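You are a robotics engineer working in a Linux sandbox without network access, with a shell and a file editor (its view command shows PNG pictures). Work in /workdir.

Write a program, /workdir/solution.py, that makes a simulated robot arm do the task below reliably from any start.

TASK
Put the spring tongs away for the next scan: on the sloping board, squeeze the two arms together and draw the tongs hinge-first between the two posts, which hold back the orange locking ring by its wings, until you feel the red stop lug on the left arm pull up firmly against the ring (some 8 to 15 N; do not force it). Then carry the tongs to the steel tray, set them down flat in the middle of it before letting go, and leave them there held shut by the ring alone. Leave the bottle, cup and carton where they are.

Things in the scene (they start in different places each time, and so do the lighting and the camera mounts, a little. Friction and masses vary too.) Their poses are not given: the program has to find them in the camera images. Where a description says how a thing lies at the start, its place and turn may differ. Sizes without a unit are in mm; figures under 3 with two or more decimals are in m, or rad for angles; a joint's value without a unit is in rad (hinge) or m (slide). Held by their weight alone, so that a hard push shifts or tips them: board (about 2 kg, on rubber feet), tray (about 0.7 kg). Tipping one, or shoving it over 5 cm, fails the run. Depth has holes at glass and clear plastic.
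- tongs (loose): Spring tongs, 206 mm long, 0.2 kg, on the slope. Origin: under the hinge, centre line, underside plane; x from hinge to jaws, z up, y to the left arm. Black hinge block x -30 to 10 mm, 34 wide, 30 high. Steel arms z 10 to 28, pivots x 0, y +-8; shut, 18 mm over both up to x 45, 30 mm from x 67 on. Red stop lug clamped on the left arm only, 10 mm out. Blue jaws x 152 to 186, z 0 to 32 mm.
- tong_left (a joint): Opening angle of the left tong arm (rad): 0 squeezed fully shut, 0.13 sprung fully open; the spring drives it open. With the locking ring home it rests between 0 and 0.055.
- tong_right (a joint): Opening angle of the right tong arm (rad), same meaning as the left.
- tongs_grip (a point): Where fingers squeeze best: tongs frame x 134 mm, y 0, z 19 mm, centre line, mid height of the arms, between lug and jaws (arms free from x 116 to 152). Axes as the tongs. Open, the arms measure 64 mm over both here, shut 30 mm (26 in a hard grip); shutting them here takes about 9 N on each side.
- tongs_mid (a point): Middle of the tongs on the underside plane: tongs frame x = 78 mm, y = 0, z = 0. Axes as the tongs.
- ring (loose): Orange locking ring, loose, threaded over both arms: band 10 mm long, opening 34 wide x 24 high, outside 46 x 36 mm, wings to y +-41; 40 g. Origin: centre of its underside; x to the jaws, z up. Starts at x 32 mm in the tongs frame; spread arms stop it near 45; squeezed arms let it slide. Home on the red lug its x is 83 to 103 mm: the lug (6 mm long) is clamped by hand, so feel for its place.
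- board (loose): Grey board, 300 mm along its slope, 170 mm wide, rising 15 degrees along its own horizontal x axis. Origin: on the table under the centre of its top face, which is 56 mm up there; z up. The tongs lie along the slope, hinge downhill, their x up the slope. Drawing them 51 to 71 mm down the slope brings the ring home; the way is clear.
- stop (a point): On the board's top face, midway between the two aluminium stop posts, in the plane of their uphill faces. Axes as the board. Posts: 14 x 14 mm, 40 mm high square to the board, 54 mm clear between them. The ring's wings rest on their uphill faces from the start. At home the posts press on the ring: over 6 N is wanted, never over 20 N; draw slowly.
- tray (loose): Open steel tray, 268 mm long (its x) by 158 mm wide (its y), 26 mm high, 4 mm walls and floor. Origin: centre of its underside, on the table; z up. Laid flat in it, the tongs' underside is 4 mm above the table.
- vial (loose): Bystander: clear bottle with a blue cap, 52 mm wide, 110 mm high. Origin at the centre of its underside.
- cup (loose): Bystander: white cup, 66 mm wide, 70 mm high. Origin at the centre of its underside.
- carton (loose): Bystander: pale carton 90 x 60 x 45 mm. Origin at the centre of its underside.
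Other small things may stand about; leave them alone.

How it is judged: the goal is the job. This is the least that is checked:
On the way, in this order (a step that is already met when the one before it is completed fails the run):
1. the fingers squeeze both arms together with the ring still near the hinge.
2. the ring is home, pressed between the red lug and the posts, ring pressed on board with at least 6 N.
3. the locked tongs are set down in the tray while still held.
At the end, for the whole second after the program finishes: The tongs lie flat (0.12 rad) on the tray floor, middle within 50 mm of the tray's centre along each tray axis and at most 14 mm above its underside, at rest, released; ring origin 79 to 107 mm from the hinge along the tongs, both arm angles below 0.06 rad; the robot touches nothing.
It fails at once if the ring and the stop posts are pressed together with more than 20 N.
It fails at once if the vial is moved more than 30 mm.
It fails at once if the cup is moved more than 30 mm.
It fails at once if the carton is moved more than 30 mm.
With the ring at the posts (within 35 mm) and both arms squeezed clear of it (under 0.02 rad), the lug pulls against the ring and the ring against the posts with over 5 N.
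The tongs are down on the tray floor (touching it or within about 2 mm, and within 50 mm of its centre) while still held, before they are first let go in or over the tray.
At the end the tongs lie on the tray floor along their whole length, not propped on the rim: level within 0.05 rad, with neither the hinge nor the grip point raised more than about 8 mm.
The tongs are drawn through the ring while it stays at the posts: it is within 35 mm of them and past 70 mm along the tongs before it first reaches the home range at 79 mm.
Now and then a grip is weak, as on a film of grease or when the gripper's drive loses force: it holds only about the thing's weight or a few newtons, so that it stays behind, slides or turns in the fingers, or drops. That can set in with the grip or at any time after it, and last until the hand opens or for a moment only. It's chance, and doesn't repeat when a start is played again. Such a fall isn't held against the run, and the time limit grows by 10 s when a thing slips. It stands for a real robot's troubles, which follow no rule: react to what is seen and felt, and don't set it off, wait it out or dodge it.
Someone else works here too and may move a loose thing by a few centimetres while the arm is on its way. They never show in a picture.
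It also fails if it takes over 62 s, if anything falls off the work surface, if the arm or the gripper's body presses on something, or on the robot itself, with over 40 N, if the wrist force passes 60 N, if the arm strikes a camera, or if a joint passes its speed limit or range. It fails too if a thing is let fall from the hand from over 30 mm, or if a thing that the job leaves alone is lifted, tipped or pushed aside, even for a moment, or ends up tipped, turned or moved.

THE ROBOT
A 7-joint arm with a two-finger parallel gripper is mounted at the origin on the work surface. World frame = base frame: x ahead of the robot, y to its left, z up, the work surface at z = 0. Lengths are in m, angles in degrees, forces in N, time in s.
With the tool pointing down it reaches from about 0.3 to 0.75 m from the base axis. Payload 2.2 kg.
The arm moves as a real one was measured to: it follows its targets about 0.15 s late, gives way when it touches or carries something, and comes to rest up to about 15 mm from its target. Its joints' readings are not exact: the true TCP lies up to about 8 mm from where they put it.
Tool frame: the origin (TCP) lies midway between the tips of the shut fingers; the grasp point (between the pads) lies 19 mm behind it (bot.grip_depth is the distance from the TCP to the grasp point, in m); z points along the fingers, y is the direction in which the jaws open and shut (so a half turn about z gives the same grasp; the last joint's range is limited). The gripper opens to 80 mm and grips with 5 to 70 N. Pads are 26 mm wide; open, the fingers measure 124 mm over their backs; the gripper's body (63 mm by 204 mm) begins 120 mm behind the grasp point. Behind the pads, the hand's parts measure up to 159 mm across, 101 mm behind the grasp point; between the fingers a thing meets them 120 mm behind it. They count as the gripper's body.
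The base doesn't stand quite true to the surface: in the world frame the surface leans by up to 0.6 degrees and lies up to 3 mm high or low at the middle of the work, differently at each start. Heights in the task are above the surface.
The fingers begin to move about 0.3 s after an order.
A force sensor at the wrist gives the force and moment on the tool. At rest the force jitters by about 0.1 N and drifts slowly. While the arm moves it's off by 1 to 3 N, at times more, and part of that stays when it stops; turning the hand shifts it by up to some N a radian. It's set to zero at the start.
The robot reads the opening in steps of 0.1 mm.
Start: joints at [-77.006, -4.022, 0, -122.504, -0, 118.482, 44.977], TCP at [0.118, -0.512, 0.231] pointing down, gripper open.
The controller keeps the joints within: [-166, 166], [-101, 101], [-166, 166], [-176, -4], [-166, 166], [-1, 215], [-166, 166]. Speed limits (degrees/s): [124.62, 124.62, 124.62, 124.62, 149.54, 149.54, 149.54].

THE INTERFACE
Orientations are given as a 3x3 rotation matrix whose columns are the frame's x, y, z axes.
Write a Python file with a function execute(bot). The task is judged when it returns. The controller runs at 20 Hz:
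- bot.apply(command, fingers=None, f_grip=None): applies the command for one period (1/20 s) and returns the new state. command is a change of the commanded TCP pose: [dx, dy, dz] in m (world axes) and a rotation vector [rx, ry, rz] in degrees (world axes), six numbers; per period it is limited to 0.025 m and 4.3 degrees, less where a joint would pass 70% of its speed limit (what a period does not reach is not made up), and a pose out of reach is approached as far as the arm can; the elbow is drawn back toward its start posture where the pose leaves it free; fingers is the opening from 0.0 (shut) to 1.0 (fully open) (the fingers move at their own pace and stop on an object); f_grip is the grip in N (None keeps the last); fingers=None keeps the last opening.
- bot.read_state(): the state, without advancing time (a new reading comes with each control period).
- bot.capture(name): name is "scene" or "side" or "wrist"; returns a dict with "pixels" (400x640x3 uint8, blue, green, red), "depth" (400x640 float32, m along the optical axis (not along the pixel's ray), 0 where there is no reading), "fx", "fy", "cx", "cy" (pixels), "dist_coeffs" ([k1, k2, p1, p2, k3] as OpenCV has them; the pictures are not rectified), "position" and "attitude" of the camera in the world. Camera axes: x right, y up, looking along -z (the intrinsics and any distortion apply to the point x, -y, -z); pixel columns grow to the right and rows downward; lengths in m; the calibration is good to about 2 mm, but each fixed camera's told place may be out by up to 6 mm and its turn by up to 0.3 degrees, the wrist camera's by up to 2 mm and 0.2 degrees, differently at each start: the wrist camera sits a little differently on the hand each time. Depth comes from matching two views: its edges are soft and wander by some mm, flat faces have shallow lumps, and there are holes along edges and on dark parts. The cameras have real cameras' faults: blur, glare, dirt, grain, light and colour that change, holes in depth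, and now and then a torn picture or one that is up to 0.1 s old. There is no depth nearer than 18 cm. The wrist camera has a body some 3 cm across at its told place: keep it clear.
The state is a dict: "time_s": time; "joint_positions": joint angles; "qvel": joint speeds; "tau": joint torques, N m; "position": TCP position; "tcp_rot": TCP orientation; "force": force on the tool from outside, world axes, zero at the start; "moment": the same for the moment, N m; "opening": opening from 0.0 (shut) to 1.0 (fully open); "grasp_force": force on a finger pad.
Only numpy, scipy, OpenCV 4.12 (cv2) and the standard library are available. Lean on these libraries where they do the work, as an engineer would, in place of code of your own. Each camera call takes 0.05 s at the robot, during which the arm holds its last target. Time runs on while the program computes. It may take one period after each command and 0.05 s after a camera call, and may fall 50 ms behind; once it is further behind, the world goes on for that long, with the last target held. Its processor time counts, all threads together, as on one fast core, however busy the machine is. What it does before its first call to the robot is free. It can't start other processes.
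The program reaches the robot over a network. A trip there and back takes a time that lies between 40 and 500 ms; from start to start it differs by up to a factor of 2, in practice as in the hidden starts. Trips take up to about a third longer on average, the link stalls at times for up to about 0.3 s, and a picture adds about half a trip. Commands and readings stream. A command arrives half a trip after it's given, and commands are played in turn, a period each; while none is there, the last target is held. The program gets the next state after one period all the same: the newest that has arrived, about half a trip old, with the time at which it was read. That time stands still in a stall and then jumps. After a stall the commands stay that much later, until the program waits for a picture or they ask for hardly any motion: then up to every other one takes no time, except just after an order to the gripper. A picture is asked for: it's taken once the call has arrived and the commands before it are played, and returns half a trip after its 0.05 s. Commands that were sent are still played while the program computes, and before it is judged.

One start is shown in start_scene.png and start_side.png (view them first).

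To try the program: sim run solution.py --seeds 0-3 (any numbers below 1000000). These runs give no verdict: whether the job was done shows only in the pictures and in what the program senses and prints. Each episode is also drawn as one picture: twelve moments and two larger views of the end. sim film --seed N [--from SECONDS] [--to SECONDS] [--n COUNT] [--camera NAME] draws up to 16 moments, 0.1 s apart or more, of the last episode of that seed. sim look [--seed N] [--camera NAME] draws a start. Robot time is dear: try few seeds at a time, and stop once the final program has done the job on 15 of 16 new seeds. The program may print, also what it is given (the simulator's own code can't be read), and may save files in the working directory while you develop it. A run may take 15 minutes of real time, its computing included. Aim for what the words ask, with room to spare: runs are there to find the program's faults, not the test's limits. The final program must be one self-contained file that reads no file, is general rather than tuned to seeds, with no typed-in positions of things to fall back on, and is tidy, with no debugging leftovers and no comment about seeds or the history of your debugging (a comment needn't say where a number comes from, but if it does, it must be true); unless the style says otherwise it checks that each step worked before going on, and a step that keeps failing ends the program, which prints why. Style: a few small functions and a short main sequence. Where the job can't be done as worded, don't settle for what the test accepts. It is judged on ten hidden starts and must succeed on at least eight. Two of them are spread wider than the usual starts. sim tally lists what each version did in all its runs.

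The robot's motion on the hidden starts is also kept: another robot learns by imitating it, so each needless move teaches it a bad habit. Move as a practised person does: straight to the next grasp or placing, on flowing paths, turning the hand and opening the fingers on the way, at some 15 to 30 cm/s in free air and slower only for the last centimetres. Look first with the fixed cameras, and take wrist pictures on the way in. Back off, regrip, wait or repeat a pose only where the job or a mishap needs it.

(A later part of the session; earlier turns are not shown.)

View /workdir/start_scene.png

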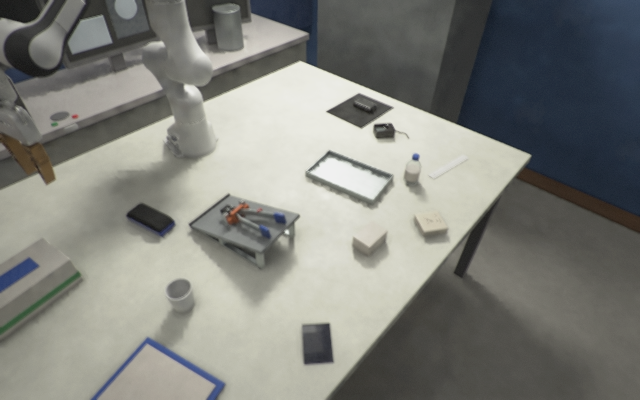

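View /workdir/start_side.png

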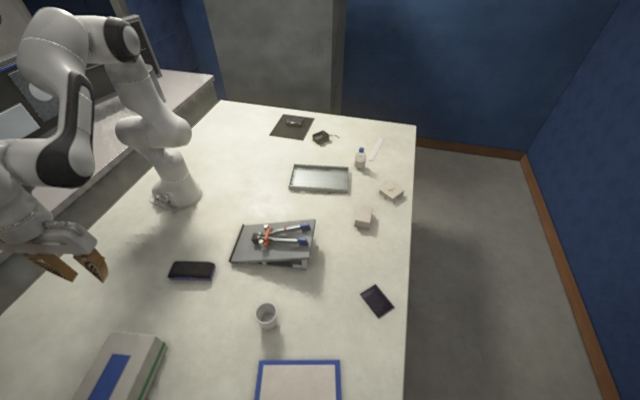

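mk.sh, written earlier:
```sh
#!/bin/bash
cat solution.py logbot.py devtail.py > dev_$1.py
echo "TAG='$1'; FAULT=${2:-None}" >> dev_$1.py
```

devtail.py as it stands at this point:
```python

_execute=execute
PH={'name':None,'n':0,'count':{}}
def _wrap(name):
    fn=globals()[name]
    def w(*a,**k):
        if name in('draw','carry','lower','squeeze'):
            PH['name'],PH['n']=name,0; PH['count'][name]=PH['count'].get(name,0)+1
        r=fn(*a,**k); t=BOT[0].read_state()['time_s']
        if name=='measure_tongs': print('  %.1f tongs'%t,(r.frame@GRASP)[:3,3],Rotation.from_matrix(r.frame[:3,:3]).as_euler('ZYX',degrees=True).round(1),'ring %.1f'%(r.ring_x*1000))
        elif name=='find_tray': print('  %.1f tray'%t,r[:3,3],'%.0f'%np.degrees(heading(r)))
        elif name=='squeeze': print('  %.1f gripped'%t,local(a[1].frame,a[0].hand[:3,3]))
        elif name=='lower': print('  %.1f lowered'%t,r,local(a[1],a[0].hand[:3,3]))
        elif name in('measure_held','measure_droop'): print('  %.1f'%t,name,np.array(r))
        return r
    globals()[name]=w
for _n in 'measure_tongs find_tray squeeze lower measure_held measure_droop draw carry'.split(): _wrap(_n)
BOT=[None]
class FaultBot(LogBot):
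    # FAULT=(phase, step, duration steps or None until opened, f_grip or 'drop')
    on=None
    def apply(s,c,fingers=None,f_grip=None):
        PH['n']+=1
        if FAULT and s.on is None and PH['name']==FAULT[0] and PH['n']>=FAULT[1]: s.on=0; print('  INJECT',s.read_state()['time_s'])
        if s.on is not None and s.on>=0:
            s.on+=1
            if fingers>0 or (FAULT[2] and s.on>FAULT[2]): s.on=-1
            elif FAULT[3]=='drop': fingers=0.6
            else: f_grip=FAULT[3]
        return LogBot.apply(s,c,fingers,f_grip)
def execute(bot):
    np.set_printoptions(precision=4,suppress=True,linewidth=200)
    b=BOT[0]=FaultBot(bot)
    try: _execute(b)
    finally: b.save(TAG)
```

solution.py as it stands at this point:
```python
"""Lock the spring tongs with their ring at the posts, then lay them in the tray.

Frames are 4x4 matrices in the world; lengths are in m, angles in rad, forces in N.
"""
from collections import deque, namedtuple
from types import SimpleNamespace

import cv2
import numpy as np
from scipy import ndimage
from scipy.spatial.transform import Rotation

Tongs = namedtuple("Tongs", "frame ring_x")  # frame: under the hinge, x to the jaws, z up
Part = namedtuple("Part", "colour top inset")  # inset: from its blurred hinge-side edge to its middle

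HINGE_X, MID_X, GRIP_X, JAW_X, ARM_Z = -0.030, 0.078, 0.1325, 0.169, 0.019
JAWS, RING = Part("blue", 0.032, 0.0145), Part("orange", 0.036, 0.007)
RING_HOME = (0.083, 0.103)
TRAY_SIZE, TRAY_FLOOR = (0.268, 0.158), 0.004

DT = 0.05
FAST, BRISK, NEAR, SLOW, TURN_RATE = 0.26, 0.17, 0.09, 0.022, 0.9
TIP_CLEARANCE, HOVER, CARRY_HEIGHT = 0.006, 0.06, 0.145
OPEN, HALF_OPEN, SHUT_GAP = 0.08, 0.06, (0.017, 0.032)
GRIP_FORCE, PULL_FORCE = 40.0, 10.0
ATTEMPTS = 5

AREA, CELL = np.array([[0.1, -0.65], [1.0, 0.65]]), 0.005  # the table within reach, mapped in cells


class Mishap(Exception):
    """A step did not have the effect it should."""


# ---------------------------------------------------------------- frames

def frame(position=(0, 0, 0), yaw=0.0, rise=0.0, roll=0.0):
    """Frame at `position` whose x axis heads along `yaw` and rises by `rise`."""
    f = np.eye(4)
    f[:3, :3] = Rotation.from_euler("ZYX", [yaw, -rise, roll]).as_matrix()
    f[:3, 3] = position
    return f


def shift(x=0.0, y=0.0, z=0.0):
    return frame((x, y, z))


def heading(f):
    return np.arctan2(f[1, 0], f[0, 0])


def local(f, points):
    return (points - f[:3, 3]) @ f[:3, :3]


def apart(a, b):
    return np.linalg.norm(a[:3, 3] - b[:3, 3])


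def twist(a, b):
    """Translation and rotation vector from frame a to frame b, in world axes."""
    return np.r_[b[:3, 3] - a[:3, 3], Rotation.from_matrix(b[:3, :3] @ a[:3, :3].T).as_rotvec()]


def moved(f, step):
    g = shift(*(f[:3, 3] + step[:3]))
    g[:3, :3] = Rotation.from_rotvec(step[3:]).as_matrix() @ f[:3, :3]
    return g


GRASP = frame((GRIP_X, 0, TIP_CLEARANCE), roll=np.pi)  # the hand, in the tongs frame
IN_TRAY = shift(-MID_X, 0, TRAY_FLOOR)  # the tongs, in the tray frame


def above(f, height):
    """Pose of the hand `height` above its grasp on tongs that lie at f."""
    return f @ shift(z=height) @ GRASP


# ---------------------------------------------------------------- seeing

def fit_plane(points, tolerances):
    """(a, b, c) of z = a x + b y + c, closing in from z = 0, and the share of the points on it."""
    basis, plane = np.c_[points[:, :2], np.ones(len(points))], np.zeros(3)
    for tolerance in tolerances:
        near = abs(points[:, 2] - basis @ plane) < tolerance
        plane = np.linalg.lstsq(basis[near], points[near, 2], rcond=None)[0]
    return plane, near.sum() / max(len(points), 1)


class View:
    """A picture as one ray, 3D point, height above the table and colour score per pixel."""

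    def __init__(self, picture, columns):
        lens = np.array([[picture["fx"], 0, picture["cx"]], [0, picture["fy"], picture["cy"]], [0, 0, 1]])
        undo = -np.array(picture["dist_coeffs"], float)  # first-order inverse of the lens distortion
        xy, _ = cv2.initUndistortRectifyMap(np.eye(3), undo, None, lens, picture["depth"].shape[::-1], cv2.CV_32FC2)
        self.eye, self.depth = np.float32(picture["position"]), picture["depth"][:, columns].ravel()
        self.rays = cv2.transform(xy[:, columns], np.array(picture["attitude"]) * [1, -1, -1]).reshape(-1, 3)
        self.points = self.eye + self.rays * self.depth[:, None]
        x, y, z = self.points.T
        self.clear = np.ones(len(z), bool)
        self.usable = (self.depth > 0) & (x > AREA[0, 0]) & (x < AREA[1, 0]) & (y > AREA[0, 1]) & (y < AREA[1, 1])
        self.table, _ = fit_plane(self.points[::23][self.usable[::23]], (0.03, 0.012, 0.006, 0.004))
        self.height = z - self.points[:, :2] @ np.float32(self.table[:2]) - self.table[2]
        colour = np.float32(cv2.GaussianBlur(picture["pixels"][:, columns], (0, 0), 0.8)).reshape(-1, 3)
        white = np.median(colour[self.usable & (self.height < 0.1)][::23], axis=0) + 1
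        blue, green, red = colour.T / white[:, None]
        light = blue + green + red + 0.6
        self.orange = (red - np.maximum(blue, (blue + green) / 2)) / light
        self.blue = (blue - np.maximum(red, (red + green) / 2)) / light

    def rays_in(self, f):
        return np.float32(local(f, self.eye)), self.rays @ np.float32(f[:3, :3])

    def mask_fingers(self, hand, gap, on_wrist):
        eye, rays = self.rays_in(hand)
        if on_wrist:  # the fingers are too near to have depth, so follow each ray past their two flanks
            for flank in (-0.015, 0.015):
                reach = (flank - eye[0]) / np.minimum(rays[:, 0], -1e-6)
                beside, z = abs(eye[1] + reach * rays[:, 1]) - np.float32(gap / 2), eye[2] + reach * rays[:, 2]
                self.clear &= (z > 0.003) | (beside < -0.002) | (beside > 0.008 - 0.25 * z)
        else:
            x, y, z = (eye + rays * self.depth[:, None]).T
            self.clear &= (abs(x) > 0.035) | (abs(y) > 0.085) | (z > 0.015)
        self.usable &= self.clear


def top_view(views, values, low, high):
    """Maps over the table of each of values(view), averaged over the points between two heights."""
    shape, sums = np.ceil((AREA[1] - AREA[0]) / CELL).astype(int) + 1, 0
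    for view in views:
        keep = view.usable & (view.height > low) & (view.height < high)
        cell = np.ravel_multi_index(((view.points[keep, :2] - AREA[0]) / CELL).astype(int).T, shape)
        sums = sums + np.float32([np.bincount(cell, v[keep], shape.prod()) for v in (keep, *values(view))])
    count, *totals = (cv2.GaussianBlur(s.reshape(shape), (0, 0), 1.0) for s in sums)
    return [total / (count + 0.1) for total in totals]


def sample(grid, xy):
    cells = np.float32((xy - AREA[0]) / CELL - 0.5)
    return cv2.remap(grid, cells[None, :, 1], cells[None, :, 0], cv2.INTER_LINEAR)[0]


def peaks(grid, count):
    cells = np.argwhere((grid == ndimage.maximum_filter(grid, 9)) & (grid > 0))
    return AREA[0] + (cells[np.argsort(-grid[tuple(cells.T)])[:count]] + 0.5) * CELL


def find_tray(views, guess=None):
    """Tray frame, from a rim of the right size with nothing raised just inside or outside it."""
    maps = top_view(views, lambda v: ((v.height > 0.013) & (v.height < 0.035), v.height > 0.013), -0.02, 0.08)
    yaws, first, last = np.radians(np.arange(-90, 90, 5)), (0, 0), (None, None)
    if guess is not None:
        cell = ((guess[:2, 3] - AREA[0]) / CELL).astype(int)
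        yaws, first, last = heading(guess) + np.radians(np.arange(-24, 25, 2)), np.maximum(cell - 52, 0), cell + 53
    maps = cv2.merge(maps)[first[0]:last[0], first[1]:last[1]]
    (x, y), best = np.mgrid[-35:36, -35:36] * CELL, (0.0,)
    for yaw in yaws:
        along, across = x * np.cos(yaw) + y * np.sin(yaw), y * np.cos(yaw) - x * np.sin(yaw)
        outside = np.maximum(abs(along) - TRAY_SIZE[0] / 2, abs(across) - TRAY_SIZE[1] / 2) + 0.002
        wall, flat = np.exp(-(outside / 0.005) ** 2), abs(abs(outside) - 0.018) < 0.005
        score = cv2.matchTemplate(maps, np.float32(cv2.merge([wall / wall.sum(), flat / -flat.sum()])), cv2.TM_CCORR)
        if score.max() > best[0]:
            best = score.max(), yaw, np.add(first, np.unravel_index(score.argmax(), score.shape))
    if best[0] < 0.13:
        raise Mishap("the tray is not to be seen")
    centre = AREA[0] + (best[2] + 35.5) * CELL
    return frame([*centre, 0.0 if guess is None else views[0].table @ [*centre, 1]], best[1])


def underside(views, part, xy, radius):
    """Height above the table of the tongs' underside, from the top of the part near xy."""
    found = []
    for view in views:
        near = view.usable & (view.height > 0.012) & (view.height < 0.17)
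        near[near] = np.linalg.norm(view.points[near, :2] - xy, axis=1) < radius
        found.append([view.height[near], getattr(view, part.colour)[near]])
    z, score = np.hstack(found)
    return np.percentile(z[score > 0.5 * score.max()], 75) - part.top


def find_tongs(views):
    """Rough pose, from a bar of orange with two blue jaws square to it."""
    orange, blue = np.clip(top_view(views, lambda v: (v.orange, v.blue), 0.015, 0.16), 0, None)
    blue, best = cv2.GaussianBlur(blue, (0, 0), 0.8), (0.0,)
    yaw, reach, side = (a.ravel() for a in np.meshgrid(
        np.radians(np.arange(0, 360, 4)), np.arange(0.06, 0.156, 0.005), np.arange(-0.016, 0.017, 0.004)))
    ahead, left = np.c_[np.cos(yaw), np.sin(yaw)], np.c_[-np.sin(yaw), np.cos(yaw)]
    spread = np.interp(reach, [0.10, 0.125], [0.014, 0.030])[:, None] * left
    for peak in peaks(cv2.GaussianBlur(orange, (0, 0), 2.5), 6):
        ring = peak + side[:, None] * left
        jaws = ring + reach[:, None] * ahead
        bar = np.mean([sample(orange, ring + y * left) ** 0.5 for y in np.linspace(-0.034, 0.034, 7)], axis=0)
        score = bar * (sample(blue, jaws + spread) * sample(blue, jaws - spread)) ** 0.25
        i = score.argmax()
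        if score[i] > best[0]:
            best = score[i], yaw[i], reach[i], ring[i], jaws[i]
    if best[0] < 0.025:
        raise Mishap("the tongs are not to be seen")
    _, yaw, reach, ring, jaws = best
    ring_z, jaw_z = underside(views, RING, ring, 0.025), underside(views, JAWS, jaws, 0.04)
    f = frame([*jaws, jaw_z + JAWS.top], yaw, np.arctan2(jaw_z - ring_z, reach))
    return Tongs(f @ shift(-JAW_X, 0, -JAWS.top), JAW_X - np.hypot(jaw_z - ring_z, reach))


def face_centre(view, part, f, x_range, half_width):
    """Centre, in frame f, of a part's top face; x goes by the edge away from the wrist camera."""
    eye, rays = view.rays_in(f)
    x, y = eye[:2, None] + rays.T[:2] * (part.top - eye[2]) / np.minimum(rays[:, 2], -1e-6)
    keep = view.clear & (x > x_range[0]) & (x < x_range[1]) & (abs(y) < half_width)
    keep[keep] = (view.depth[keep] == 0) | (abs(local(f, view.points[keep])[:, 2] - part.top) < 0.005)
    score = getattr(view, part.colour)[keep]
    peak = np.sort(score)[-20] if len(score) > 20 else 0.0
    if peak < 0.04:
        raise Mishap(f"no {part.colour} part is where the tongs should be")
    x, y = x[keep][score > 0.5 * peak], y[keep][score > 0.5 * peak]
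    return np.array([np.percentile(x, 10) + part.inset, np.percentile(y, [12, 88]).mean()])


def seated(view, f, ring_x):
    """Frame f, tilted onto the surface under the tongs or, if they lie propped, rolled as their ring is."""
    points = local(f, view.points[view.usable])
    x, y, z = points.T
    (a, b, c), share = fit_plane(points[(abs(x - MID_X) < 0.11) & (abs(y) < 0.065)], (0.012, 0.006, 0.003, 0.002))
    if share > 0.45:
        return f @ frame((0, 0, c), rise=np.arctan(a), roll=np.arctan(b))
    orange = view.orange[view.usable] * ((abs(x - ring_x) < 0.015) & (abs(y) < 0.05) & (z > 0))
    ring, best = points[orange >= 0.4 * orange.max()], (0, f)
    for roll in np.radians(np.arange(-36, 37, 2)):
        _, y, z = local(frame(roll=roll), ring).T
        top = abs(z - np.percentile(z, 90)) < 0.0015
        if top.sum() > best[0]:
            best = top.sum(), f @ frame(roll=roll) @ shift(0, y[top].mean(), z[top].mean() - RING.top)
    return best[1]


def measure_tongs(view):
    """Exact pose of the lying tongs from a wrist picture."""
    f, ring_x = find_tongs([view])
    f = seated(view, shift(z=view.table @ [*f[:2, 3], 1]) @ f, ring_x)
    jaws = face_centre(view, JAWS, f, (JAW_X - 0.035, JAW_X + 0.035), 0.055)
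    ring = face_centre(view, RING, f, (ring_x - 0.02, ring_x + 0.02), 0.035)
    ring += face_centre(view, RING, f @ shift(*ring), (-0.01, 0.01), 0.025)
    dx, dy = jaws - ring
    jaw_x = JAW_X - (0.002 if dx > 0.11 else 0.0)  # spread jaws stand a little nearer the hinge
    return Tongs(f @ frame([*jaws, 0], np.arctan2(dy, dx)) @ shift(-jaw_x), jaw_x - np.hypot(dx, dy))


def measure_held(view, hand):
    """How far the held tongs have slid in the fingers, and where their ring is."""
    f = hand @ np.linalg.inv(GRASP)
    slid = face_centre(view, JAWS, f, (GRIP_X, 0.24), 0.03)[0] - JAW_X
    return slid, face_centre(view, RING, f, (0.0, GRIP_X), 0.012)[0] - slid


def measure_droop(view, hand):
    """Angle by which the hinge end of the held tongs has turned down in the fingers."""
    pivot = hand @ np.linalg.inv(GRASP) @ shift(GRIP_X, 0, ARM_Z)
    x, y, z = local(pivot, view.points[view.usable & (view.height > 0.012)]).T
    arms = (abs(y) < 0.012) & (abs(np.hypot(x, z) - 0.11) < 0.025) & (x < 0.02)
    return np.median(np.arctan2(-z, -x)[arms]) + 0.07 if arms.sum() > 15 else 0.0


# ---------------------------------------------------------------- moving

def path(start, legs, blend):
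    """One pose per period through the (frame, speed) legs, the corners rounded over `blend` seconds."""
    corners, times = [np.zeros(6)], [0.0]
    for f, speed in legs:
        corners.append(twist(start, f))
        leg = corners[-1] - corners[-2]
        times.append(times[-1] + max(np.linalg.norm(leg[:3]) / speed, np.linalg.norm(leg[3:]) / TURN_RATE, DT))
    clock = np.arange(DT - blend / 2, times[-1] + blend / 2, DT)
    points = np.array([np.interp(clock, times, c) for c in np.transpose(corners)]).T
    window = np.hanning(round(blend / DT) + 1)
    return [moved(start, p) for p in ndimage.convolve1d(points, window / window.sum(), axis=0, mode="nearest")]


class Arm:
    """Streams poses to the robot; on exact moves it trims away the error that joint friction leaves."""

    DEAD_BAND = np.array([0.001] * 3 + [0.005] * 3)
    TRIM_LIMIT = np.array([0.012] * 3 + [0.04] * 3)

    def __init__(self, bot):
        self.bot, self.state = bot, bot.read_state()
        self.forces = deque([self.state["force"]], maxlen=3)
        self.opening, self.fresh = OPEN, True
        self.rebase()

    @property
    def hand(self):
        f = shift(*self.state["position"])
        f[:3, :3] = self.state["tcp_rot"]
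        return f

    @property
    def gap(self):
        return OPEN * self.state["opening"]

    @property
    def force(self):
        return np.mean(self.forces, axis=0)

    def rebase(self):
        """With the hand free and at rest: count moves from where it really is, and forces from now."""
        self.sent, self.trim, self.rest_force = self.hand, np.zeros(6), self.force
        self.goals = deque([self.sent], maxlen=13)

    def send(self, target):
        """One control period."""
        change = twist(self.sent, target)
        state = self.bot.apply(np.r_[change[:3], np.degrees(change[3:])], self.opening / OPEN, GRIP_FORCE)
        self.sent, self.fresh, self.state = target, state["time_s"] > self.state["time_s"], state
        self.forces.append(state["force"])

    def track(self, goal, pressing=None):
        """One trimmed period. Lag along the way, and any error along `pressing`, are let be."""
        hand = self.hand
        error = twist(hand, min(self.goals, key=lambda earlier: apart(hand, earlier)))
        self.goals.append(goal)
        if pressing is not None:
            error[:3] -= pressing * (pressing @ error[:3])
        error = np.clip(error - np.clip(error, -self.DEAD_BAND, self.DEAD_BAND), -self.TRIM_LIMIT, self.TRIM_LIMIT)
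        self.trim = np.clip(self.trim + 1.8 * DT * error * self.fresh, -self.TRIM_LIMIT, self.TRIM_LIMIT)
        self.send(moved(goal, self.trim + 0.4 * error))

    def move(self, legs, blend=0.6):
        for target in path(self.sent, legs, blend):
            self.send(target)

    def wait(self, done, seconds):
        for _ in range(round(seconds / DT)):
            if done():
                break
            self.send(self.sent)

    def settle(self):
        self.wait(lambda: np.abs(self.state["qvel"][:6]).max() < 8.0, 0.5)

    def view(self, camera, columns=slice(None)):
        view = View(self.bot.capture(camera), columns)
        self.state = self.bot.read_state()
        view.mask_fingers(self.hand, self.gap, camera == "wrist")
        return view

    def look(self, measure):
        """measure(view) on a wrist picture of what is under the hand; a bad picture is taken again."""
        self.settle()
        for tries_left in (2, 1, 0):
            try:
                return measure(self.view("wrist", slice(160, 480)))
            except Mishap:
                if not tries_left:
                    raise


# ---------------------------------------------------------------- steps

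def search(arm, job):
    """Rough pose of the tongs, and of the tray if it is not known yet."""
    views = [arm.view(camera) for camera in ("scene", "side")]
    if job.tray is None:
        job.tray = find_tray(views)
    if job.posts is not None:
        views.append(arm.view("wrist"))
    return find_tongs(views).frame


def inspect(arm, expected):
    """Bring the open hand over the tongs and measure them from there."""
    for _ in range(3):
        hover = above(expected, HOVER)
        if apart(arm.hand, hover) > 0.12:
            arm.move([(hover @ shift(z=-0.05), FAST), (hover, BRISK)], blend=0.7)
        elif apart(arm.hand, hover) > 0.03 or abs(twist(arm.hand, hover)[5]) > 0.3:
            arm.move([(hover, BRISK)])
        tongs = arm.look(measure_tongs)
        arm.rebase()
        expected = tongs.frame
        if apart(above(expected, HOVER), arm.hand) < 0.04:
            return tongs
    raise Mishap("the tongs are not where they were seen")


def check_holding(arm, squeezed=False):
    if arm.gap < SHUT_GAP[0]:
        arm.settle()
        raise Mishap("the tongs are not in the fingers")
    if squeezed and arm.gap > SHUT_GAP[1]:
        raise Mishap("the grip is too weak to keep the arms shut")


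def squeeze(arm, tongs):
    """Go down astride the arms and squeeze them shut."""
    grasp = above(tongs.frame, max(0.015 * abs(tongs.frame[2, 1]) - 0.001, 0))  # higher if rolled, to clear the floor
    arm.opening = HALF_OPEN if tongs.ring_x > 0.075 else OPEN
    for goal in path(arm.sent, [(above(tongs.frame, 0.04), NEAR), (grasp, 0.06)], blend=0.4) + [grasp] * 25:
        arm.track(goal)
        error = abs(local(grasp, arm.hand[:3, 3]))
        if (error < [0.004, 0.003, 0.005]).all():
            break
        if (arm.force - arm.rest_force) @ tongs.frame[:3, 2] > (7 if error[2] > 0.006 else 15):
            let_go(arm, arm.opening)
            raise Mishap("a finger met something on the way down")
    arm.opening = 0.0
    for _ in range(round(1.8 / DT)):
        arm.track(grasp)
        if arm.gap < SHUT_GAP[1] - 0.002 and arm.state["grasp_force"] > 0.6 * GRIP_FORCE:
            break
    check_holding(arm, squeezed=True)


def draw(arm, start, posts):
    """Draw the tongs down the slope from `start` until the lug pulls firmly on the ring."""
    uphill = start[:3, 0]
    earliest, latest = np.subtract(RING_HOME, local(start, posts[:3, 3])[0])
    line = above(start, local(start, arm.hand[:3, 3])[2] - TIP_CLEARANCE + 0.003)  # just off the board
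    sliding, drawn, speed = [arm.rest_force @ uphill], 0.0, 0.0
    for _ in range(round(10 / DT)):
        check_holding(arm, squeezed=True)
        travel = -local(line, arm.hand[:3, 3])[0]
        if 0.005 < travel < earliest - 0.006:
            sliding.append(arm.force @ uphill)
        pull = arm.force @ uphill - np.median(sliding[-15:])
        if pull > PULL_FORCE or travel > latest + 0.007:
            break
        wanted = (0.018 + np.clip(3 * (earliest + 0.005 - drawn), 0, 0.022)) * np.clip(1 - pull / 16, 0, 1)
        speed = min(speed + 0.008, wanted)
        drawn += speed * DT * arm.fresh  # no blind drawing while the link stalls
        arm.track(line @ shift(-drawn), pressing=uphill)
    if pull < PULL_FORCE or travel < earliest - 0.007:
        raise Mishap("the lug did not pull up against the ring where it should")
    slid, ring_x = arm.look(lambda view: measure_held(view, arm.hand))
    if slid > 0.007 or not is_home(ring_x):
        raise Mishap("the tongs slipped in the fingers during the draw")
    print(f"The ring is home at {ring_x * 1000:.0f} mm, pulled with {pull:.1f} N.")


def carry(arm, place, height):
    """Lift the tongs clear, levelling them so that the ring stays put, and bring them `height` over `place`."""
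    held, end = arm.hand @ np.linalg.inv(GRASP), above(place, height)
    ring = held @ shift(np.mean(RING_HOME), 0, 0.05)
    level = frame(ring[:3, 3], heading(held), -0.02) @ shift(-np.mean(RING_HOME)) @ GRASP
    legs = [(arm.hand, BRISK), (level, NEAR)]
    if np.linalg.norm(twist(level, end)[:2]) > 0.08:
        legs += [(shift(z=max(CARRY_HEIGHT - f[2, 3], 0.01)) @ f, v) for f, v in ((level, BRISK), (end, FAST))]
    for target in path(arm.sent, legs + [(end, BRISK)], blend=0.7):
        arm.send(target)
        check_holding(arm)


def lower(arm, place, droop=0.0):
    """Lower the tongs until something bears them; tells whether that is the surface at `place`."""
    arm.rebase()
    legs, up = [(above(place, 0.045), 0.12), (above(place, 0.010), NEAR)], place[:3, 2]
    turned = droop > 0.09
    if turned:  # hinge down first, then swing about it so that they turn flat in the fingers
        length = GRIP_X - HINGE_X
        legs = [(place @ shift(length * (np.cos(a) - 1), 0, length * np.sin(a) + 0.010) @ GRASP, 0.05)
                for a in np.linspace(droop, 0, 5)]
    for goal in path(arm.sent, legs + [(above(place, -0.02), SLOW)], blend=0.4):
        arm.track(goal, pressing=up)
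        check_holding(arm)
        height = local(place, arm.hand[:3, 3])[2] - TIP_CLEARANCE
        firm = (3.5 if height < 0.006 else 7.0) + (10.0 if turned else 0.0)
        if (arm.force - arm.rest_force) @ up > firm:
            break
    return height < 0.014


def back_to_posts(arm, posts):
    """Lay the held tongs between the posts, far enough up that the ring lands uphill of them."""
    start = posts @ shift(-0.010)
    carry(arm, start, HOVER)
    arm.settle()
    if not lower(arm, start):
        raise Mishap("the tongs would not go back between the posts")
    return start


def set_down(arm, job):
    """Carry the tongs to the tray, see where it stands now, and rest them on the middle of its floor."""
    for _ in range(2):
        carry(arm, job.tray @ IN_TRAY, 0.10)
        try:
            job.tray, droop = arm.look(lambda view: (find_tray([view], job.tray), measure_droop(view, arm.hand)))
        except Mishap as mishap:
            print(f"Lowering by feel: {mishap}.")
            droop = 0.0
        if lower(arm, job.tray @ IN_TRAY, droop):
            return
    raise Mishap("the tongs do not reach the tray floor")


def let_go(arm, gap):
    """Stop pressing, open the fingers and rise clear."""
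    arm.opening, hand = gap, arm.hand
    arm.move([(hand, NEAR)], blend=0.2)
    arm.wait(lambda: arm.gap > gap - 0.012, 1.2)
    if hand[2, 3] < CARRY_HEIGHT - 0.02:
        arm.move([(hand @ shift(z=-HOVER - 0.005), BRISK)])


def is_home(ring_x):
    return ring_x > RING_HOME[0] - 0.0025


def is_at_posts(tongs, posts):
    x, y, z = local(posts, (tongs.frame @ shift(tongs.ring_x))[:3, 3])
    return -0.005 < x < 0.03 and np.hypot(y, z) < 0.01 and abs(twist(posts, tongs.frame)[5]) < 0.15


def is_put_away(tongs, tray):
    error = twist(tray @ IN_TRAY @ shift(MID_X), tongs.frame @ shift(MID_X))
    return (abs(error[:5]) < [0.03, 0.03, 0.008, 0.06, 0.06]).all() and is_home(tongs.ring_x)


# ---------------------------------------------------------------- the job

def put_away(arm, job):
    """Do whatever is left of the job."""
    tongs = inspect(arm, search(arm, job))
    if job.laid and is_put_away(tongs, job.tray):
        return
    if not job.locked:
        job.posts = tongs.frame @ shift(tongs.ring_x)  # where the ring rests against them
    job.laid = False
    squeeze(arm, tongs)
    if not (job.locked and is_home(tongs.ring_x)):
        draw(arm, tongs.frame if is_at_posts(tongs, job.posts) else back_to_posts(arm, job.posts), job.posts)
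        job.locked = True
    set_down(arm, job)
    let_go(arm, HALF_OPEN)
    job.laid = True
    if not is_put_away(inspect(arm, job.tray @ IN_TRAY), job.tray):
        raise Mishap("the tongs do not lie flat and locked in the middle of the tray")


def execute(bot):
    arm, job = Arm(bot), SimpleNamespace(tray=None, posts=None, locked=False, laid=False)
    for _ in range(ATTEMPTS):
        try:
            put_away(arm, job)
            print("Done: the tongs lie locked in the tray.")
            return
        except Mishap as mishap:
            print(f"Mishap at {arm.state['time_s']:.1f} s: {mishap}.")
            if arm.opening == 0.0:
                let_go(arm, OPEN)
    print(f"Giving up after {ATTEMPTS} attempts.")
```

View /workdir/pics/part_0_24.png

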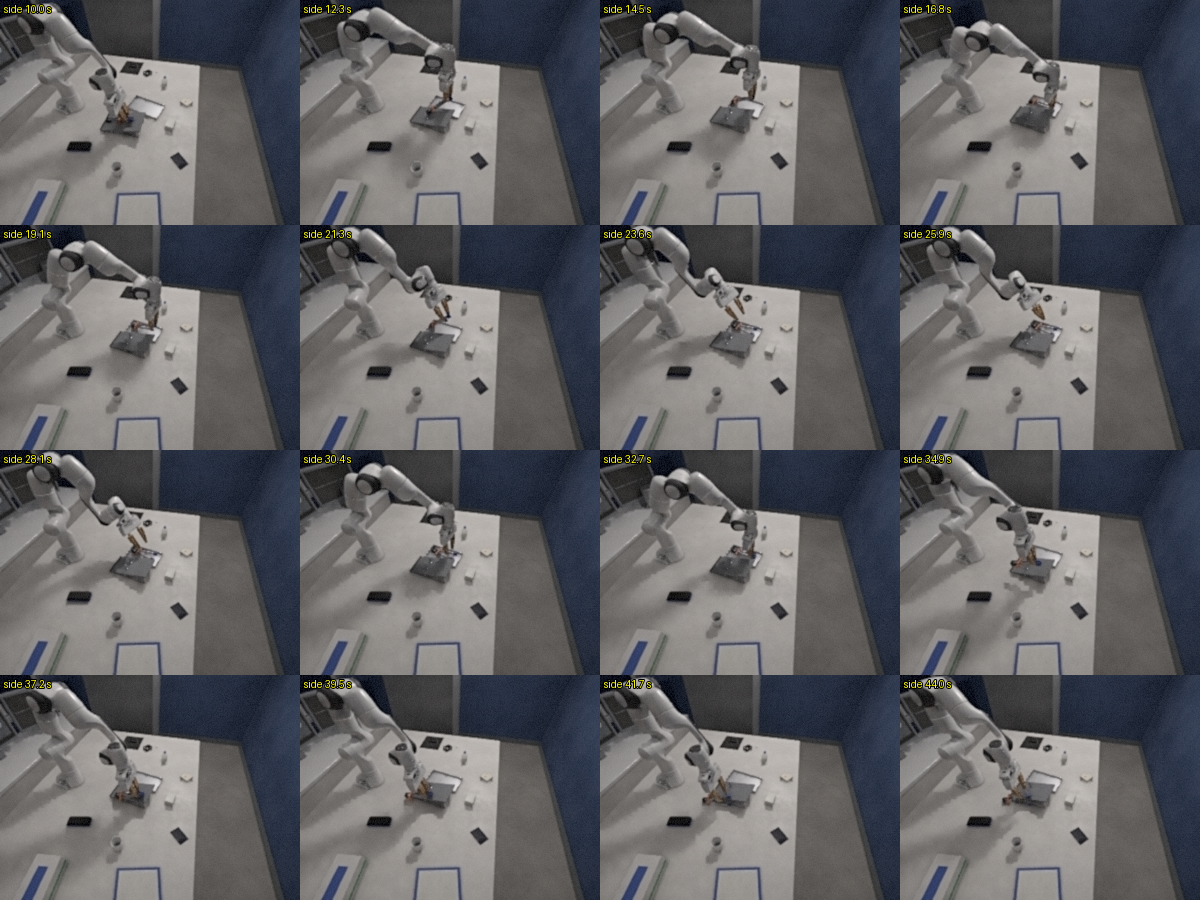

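```bash
cd /workdir; python3 - <<'E'
s=open('solution.py').read()
def rep(a,b,n=1):
    global s
    assert s.count(a)>=1,a
    s=s.replace(a,b)
def cut(a,b,new):
    global s
    i=s.index(a); j=s.index(b,i); s=s[:i]+new+s[j:]
rep("HINGE_X, MID_X, GRIP_X, JAW_X, ARM_Z = -0.030, 0.078,","MID_X, GRIP_X, JAW_X, ARM_Z = 0.078,")
cut("def measure_held","# ---------------------------------------------------------------- moving",'''def measure_droop(view):
    """Angle by which the hinge end of the held tongs has turned down in the fingers."""
    pivot = view.hand @ np.linalg.inv(GRASP) @ shift(GRIP_X, 0, ARM_Z)
    x, y, z = local(pivot, view.points[view.usable & (view.height > 0.012)]).T
    arms = (abs(y) < 0.012) & (abs(np.hypot(x, z) - 0.11) < 0.025) & (x < 0.02)
    return np.percentile(np.arctan2(-z, -x)[arms], 30) + 0.08 if arms.sum() > 15 else 0.0


def check_hold(view, locked):
    """The held tongs must sit in the fingers as they were gripped, with the ring home if they are locked."""
    f = view.hand @ np.linalg.inv(GRASP)
    slid = face_centre(view, JAWS, f, (GRIP_X, 0.24), 0.03)[0] - JAW_X
    if abs(slid) > 0.012 or measure_droop(view) > 0.3:
        raise Mishap("the tongs have slipped in the fingers")
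    if locked and not is_home(face_centre(view, RING, f, (0.0, GRIP_X), 0.012)[0] - slid):
        raise Mishap("the ring is not home")


''')
rep('''        eye, rays = self.rays_in(hand)
        if on_wrist''','''        self.hand, (eye, rays) = hand, self.rays_in(hand)
        if on_wrist''')
rep("        self.clear = np.ones(len(z), bool)\n","        self.clear, self.hand = np.ones(len(z), bool), None\n")
cut("    def view(self, camera","        for tries_left",'''    def view(self, camera, columns=slice(None)):
        picture = self.bot.capture(camera)
        self.state = self.bot.read_state()
        hand, eye = self.hand, pose(picture["position"], picture["attitude"])
        if camera == "wrist":  # the first one is taken at rest; later ones tell where the hand was
            self.mount = np.linalg.inv(eye) @ hand if self.mount is None else self.mount
            hand = eye @ self.mount
        view = View(picture, columns)
        view.mask_fingers(hand, self.gap, camera == "wrist")
        return view

    def look(self, measure):
        """measure(view) on a wrist picture of what is under the hand; a bad picture is taken again."""
''')
rep("self.opening, self.fresh = OPEN, True","self.opening, self.fresh, self.mount = OPEN, True, None")
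rep('''        f = shift(*self.state["position"])
        f[:3, :3] = self.state["tcp_rot"]
        return f
''','''        return pose(self.state["position"], self.state["tcp_rot"])
''')
cut("def frame(","def shift(",'''def pose(position, axes):
    f = np.eye(4)
    f[:3, :3], f[:3, 3] = axes, position
    return f


def frame(position=(0, 0, 0), yaw=0.0, rise=0.0, roll=0.0):
    """Frame at `position` whose x axis heads along `yaw` and rises by `rise`."""
    return pose(position, Rotation.from_euler("ZYX", [yaw, -rise, roll]).as_matrix())


''')
rep("    return frame((x, y, z))","    return pose((x, y, z), np.eye(3))")
cut("def moved(","GRASP = ",'''def moved(f, step):
    return pose(f[:3, 3] + step[:3], Rotation.from_rotvec(step[3:]).as_matrix() @ f[:3, :3])


''')
rep("        tongs = arm.look(measure_tongs)\n","        arm.settle()\n        tongs = arm.look(measure_tongs)\n")
rep("let_go(arm, arm.opening)","let_go(arm)")
cut("    slid, ring_x = arm.look(","def is_home",'''    print(f"The lug pulled up against the ring after {travel * 1000:.0f} mm, with {pull:.1f} N.")


def carry(arm, legs):
    for target in path(arm.sent, legs, blend=0.6):
        arm.send(target)
        check_holding(arm)


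def lift(arm, locked):
    """Lift the tongs clear, levelling them so that the ring stays put; if they slip, put them back."""
    held = arm.hand @ np.linalg.inv(GRASP)
    ring = held @ shift(np.mean(RING_HOME), 0, 0.065)
    level = frame(ring[:3, 3], heading(held), -0.02) @ shift(-np.mean(RING_HOME)) @ GRASP
    carry(arm, [(arm.hand, BRISK), (level, 0.12)])
    try:
        arm.look(lambda view: check_hold(view, locked))
    except Mishap:
        arm.settle()
        lower(arm, held, turned=True)
        raise


def bring(arm, place, height):
    """Take the lifted tongs, over everything on the way, to `height` above `place`."""
    start, end, legs = arm.sent, above(place, height), []
    if np.linalg.norm(twist(start, end)[:2]) > 0.05:
        legs = [(shift(z=max(CARRY_HEIGHT - f[2, 3], 0)) @ f, v) for f, v in ((start, BRISK), (end, FAST))]
    carry(arm, legs + [(end, BRISK)])
    arm.settle()


def lower(arm, place, turned=False):
    """Lower the tongs until something bears them; tells whether that is the surface at `place`.

    Tongs that have turned in the fingers land hinge first and are pressed until they lie flat.
    """
    arm.rebase()
    legs = [(above(place, 0.045), 0.12), (above(place, 0.010), NEAR), (above(place, -0.02), SLOW)]
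    up = place[:3, 2]
    for goal in path(arm.sent, [(f, min(v, 0.05) if turned else v) for f, v in legs], blend=0.4):
        arm.track(goal, pressing=up)
        check_holding(arm)
        height = local(place, arm.hand[:3, 3])[2] - TIP_CLEARANCE
        if (arm.force - arm.rest_force) @ up > (12.0 if turned else 7.0 if height > 0.006 else 3.5):
            break
    return height < 0.014


def back_to_posts(arm, posts):
    """Lay the gripped tongs between the posts, far enough up that the ring lands uphill of them."""
    start = posts @ shift(-0.010)
    lift(arm, locked=False)
    bring(arm, start, HOVER)
    if not lower(arm, start):
        raise Mishap("the tongs would not go back between the posts")
    return start


def set_down(arm, job):
    """Bring the tongs over the tray, see where it stands now, and rest them on the middle of its floor."""
    for _ in range(2):
        bring(arm, job.tray @ IN_TRAY, 0.10)
        try:
            job.tray, droop = arm.look(lambda view: (find_tray([view], job.tray), measure_droop(view)))
        except Mishap as mishap:
            print(f"Lowering by feel: {mishap}.")
            droop = 0.0
        if lower(arm, job.tray @ IN_TRAY, turned=droop > 0.09):
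            return
    raise Mishap("the tongs do not reach the tray floor")


def let_go(arm):
    """Stop pressing, open the fingers and rise clear."""
    arm.opening, hand = OPEN, arm.hand
    arm.move([(hand, NEAR)], blend=0.2)
    arm.wait(lambda: arm.gap > 0.045 and arm.state["grasp_force"] < 0.5, 1.5)
    if hand[2, 3] < CARRY_HEIGHT - 0.02:
        arm.move([(hand @ shift(z=-HOVER - 0.005), BRISK)])


''')
rep('''    set_down(arm, job)
    let_go(arm, HALF_OPEN)''','''    lift(arm, locked=True)
    set_down(arm, job)
    let_go(arm)''')
rep("let_go(arm, OPEN)","let_go(arm)")
open('solution.py','w').write(s)
t=open('devtail.py').read()
t=t.replace("('draw','carry','lower','squeeze')","('draw','lift','bring','lower','squeeze')").replace("measure_held measure_droop draw carry","measure_droop draw lift bring")
open('devtail.py','w').write(t)
E
./mk.sh fd "('bring',4,4,3)"; sim run dev_fd.py --seeds 23;  ./mk.sh fe "('lift',10,None,10)"; sim run dev_fe.py --seeds 24; ./mk.sh ff "('lift',3,None,3)"; sim run dev_ff.py --seeds 25
```

```text
seed 23: ran (57.16 s, 0.07 s of it while the program computed)
  peaks (forces smoothed over 0.04 s; joint_speed as a share of its limit): {'wrist_N': 22.84, 'joint_speed': 0.72}; upsets: ['tray was moved 27 mm at 2.4 s']
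  printed:
      0.3 tray [ 0.4475 -0.0425  0.    ] -10
      5.4 tongs [0.6955 0.1502 0.0936] [-11.4 -15.7  -1.4] ring 33.3
      7.6 gripped [ 0.1325 -0.0005  0.0092]
    The lug pulled up against the ring after 66 mm, with 10.1 N.
      13.1 measure_droop 0.04632924142421879
      INJECT 13.2167
    Lowering by feel: the tray is not to be seen.
      16.6 lowered False [ 0.1287 -0.0027  0.0293]
      18.1 tray [ 0.4625 -0.0775  0.0079] 8
      18.1 measure_droop 0.13149611364455638
      20.7 lowered True [ 0.1307 -0.001   0.0169]
      22.9 tongs [ 0.5106 -0.0764  0.0167] [ 7.7  0.1 -1.1] ring 16.2
    Mishap at 22.9 s: the tongs do not lie flat and locked in the middle of the tray.
      23.5 tongs [ 0.5108 -0.0764  0.0168] [ 8.   0.  -1.1] ring 16.8
      26.0 gripped [0.132  0.0006 0.0067]
      27.3 measure_droop 0.0143990828674391
      31.0 lowered True [ 0.1332 -0.0012  0.0101]
    Mishap at 35.2 s: the lug did not pull up against the ring where it should.
      39.2 tongs [0.6427 0.1811 0.077 ] [-41.9 -24.1  33.7] ring 20.0
    Mishap at 42.9 s: a finger met something on the way down.
      43.8 tongs [0.6406 0.1954 0.0572] [-35.4 -17.5  37.1] ring 25.6
    Mishap at 47.3 s: a finger met something on the way down.
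      49.5 tongs [0.6413 0.1818 0.0797] [-42.5 -25.3  32.4] ring 22.2
    Mishap at 53.7 s: the tongs are not in the fingers.
    Giving up after 5 attempts.
    saved /workdir/data/fd_5545.pkl
seed 23 drawn, picture: /workdir/pics/film_31_23.png
1 run
seed 24: ran (27.06 s, 0.07 s of it while the program computed)
  peaks (forces smoothed over 0.04 s; joint_speed as a share of its limit): {'wrist_N': 12.38, 'joint_speed': 0.5}; upsets: ['tray was moved 35 mm at 3.5 s']
  printed:
      0.4 tray [0.5925 0.1375 0.    ] -15
      3.8 tongs [ 0.5444 -0.1015  0.0874] [  2.5 -15.3  -0.6] ring 32.0
      6.1 gripped [0.1336 0.0007 0.0072]
    The lug pulled up against the ring after 52 mm, with 10.1 N.
      INJECT 10.1333
      11.1 measure_droop 0.5906290882129793
      11.3 measure_droop 0.6207177211927486
      11.4 measure_droop 0.6234773568060593
      13.9 lowered True [ 0.1316 -0.0005  0.0028]
    Mishap at 13.9 s: the tongs have slipped in the fingers.
      16.1 tongs [ 0.4909 -0.1076  0.0725] [  1.7 -15.3  -0.3] ring 87.9
      18.3 gripped [ 0.1322 -0.0005  0.006 ]
      19.6 measure_droop 0.02586966707937262
      22.0 tray [0.5725 0.1075 0.0034] -13
      22.0 measure_droop 0.022979280981760927
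      23.9 lowered True [0.1334 0.0001 0.0059]
      25.7 tongs [0.6326 0.0925 0.0135] [-13.8  -0.7  -0.2] ring 83.5
    Done: the tongs lie locked in the tray.
    saved /workdir/data/fe_8679.pkl
seed 24 drawn, picture: /workdir/pics/film_32_24.png
1 run
seed 25: ran (30.69 s, 0.12 s of it while the program computed)
  peaks (forces smoothed over 0.04 s; joint_speed as a share of its limit): {'wrist_N': 11.99, 'joint_speed': 0.48}
  printed:
      0.5 tray [ 0.3825 -0.1625  0.    ] 10
      5.0 tongs [0.6117 0.0386 0.0886] [ -2.6 -14.8  -1.2] ring 31.9
      7.4 gripped [ 0.1345 -0.0012  0.0071]
    The lug pulled up against the ring after 57 mm, with 10.1 N.
      INJECT 11.9417
      13.5 measure_droop 0.6149654139324804
      13.7 measure_droop 0.6166536099106161
      14.0 measure_droop 0.6049074426407189
      16.7 lowered True [ 0.1315  0.001  -0.002 ]
    Mishap at 16.7 s: the tongs have slipped in the fingers.
      19.3 tongs [0.5557 0.0435 0.0737] [ -3.  -14.9  -1. ] ring 88.6
      21.7 gripped [ 0.1325 -0.      0.0073]
      23.0 measure_droop 0.03200177533700627
      25.2 tray [ 0.3825 -0.1725  0.0045] 12
      25.2 measure_droop 0.024186791002141154
      27.2 lowered True [ 0.1324 -0.0013  0.0061]
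      29.3 tongs [ 0.4354 -0.1628  0.0133] [12.8  0.7 -0.5] ring 90.1
    Done: the tongs lie locked in the tray.
    saved /workdir/data/ff_6903.pkl
seed 25 drawn, picture: /workdir/pics/film_33_25.png
1 run
```

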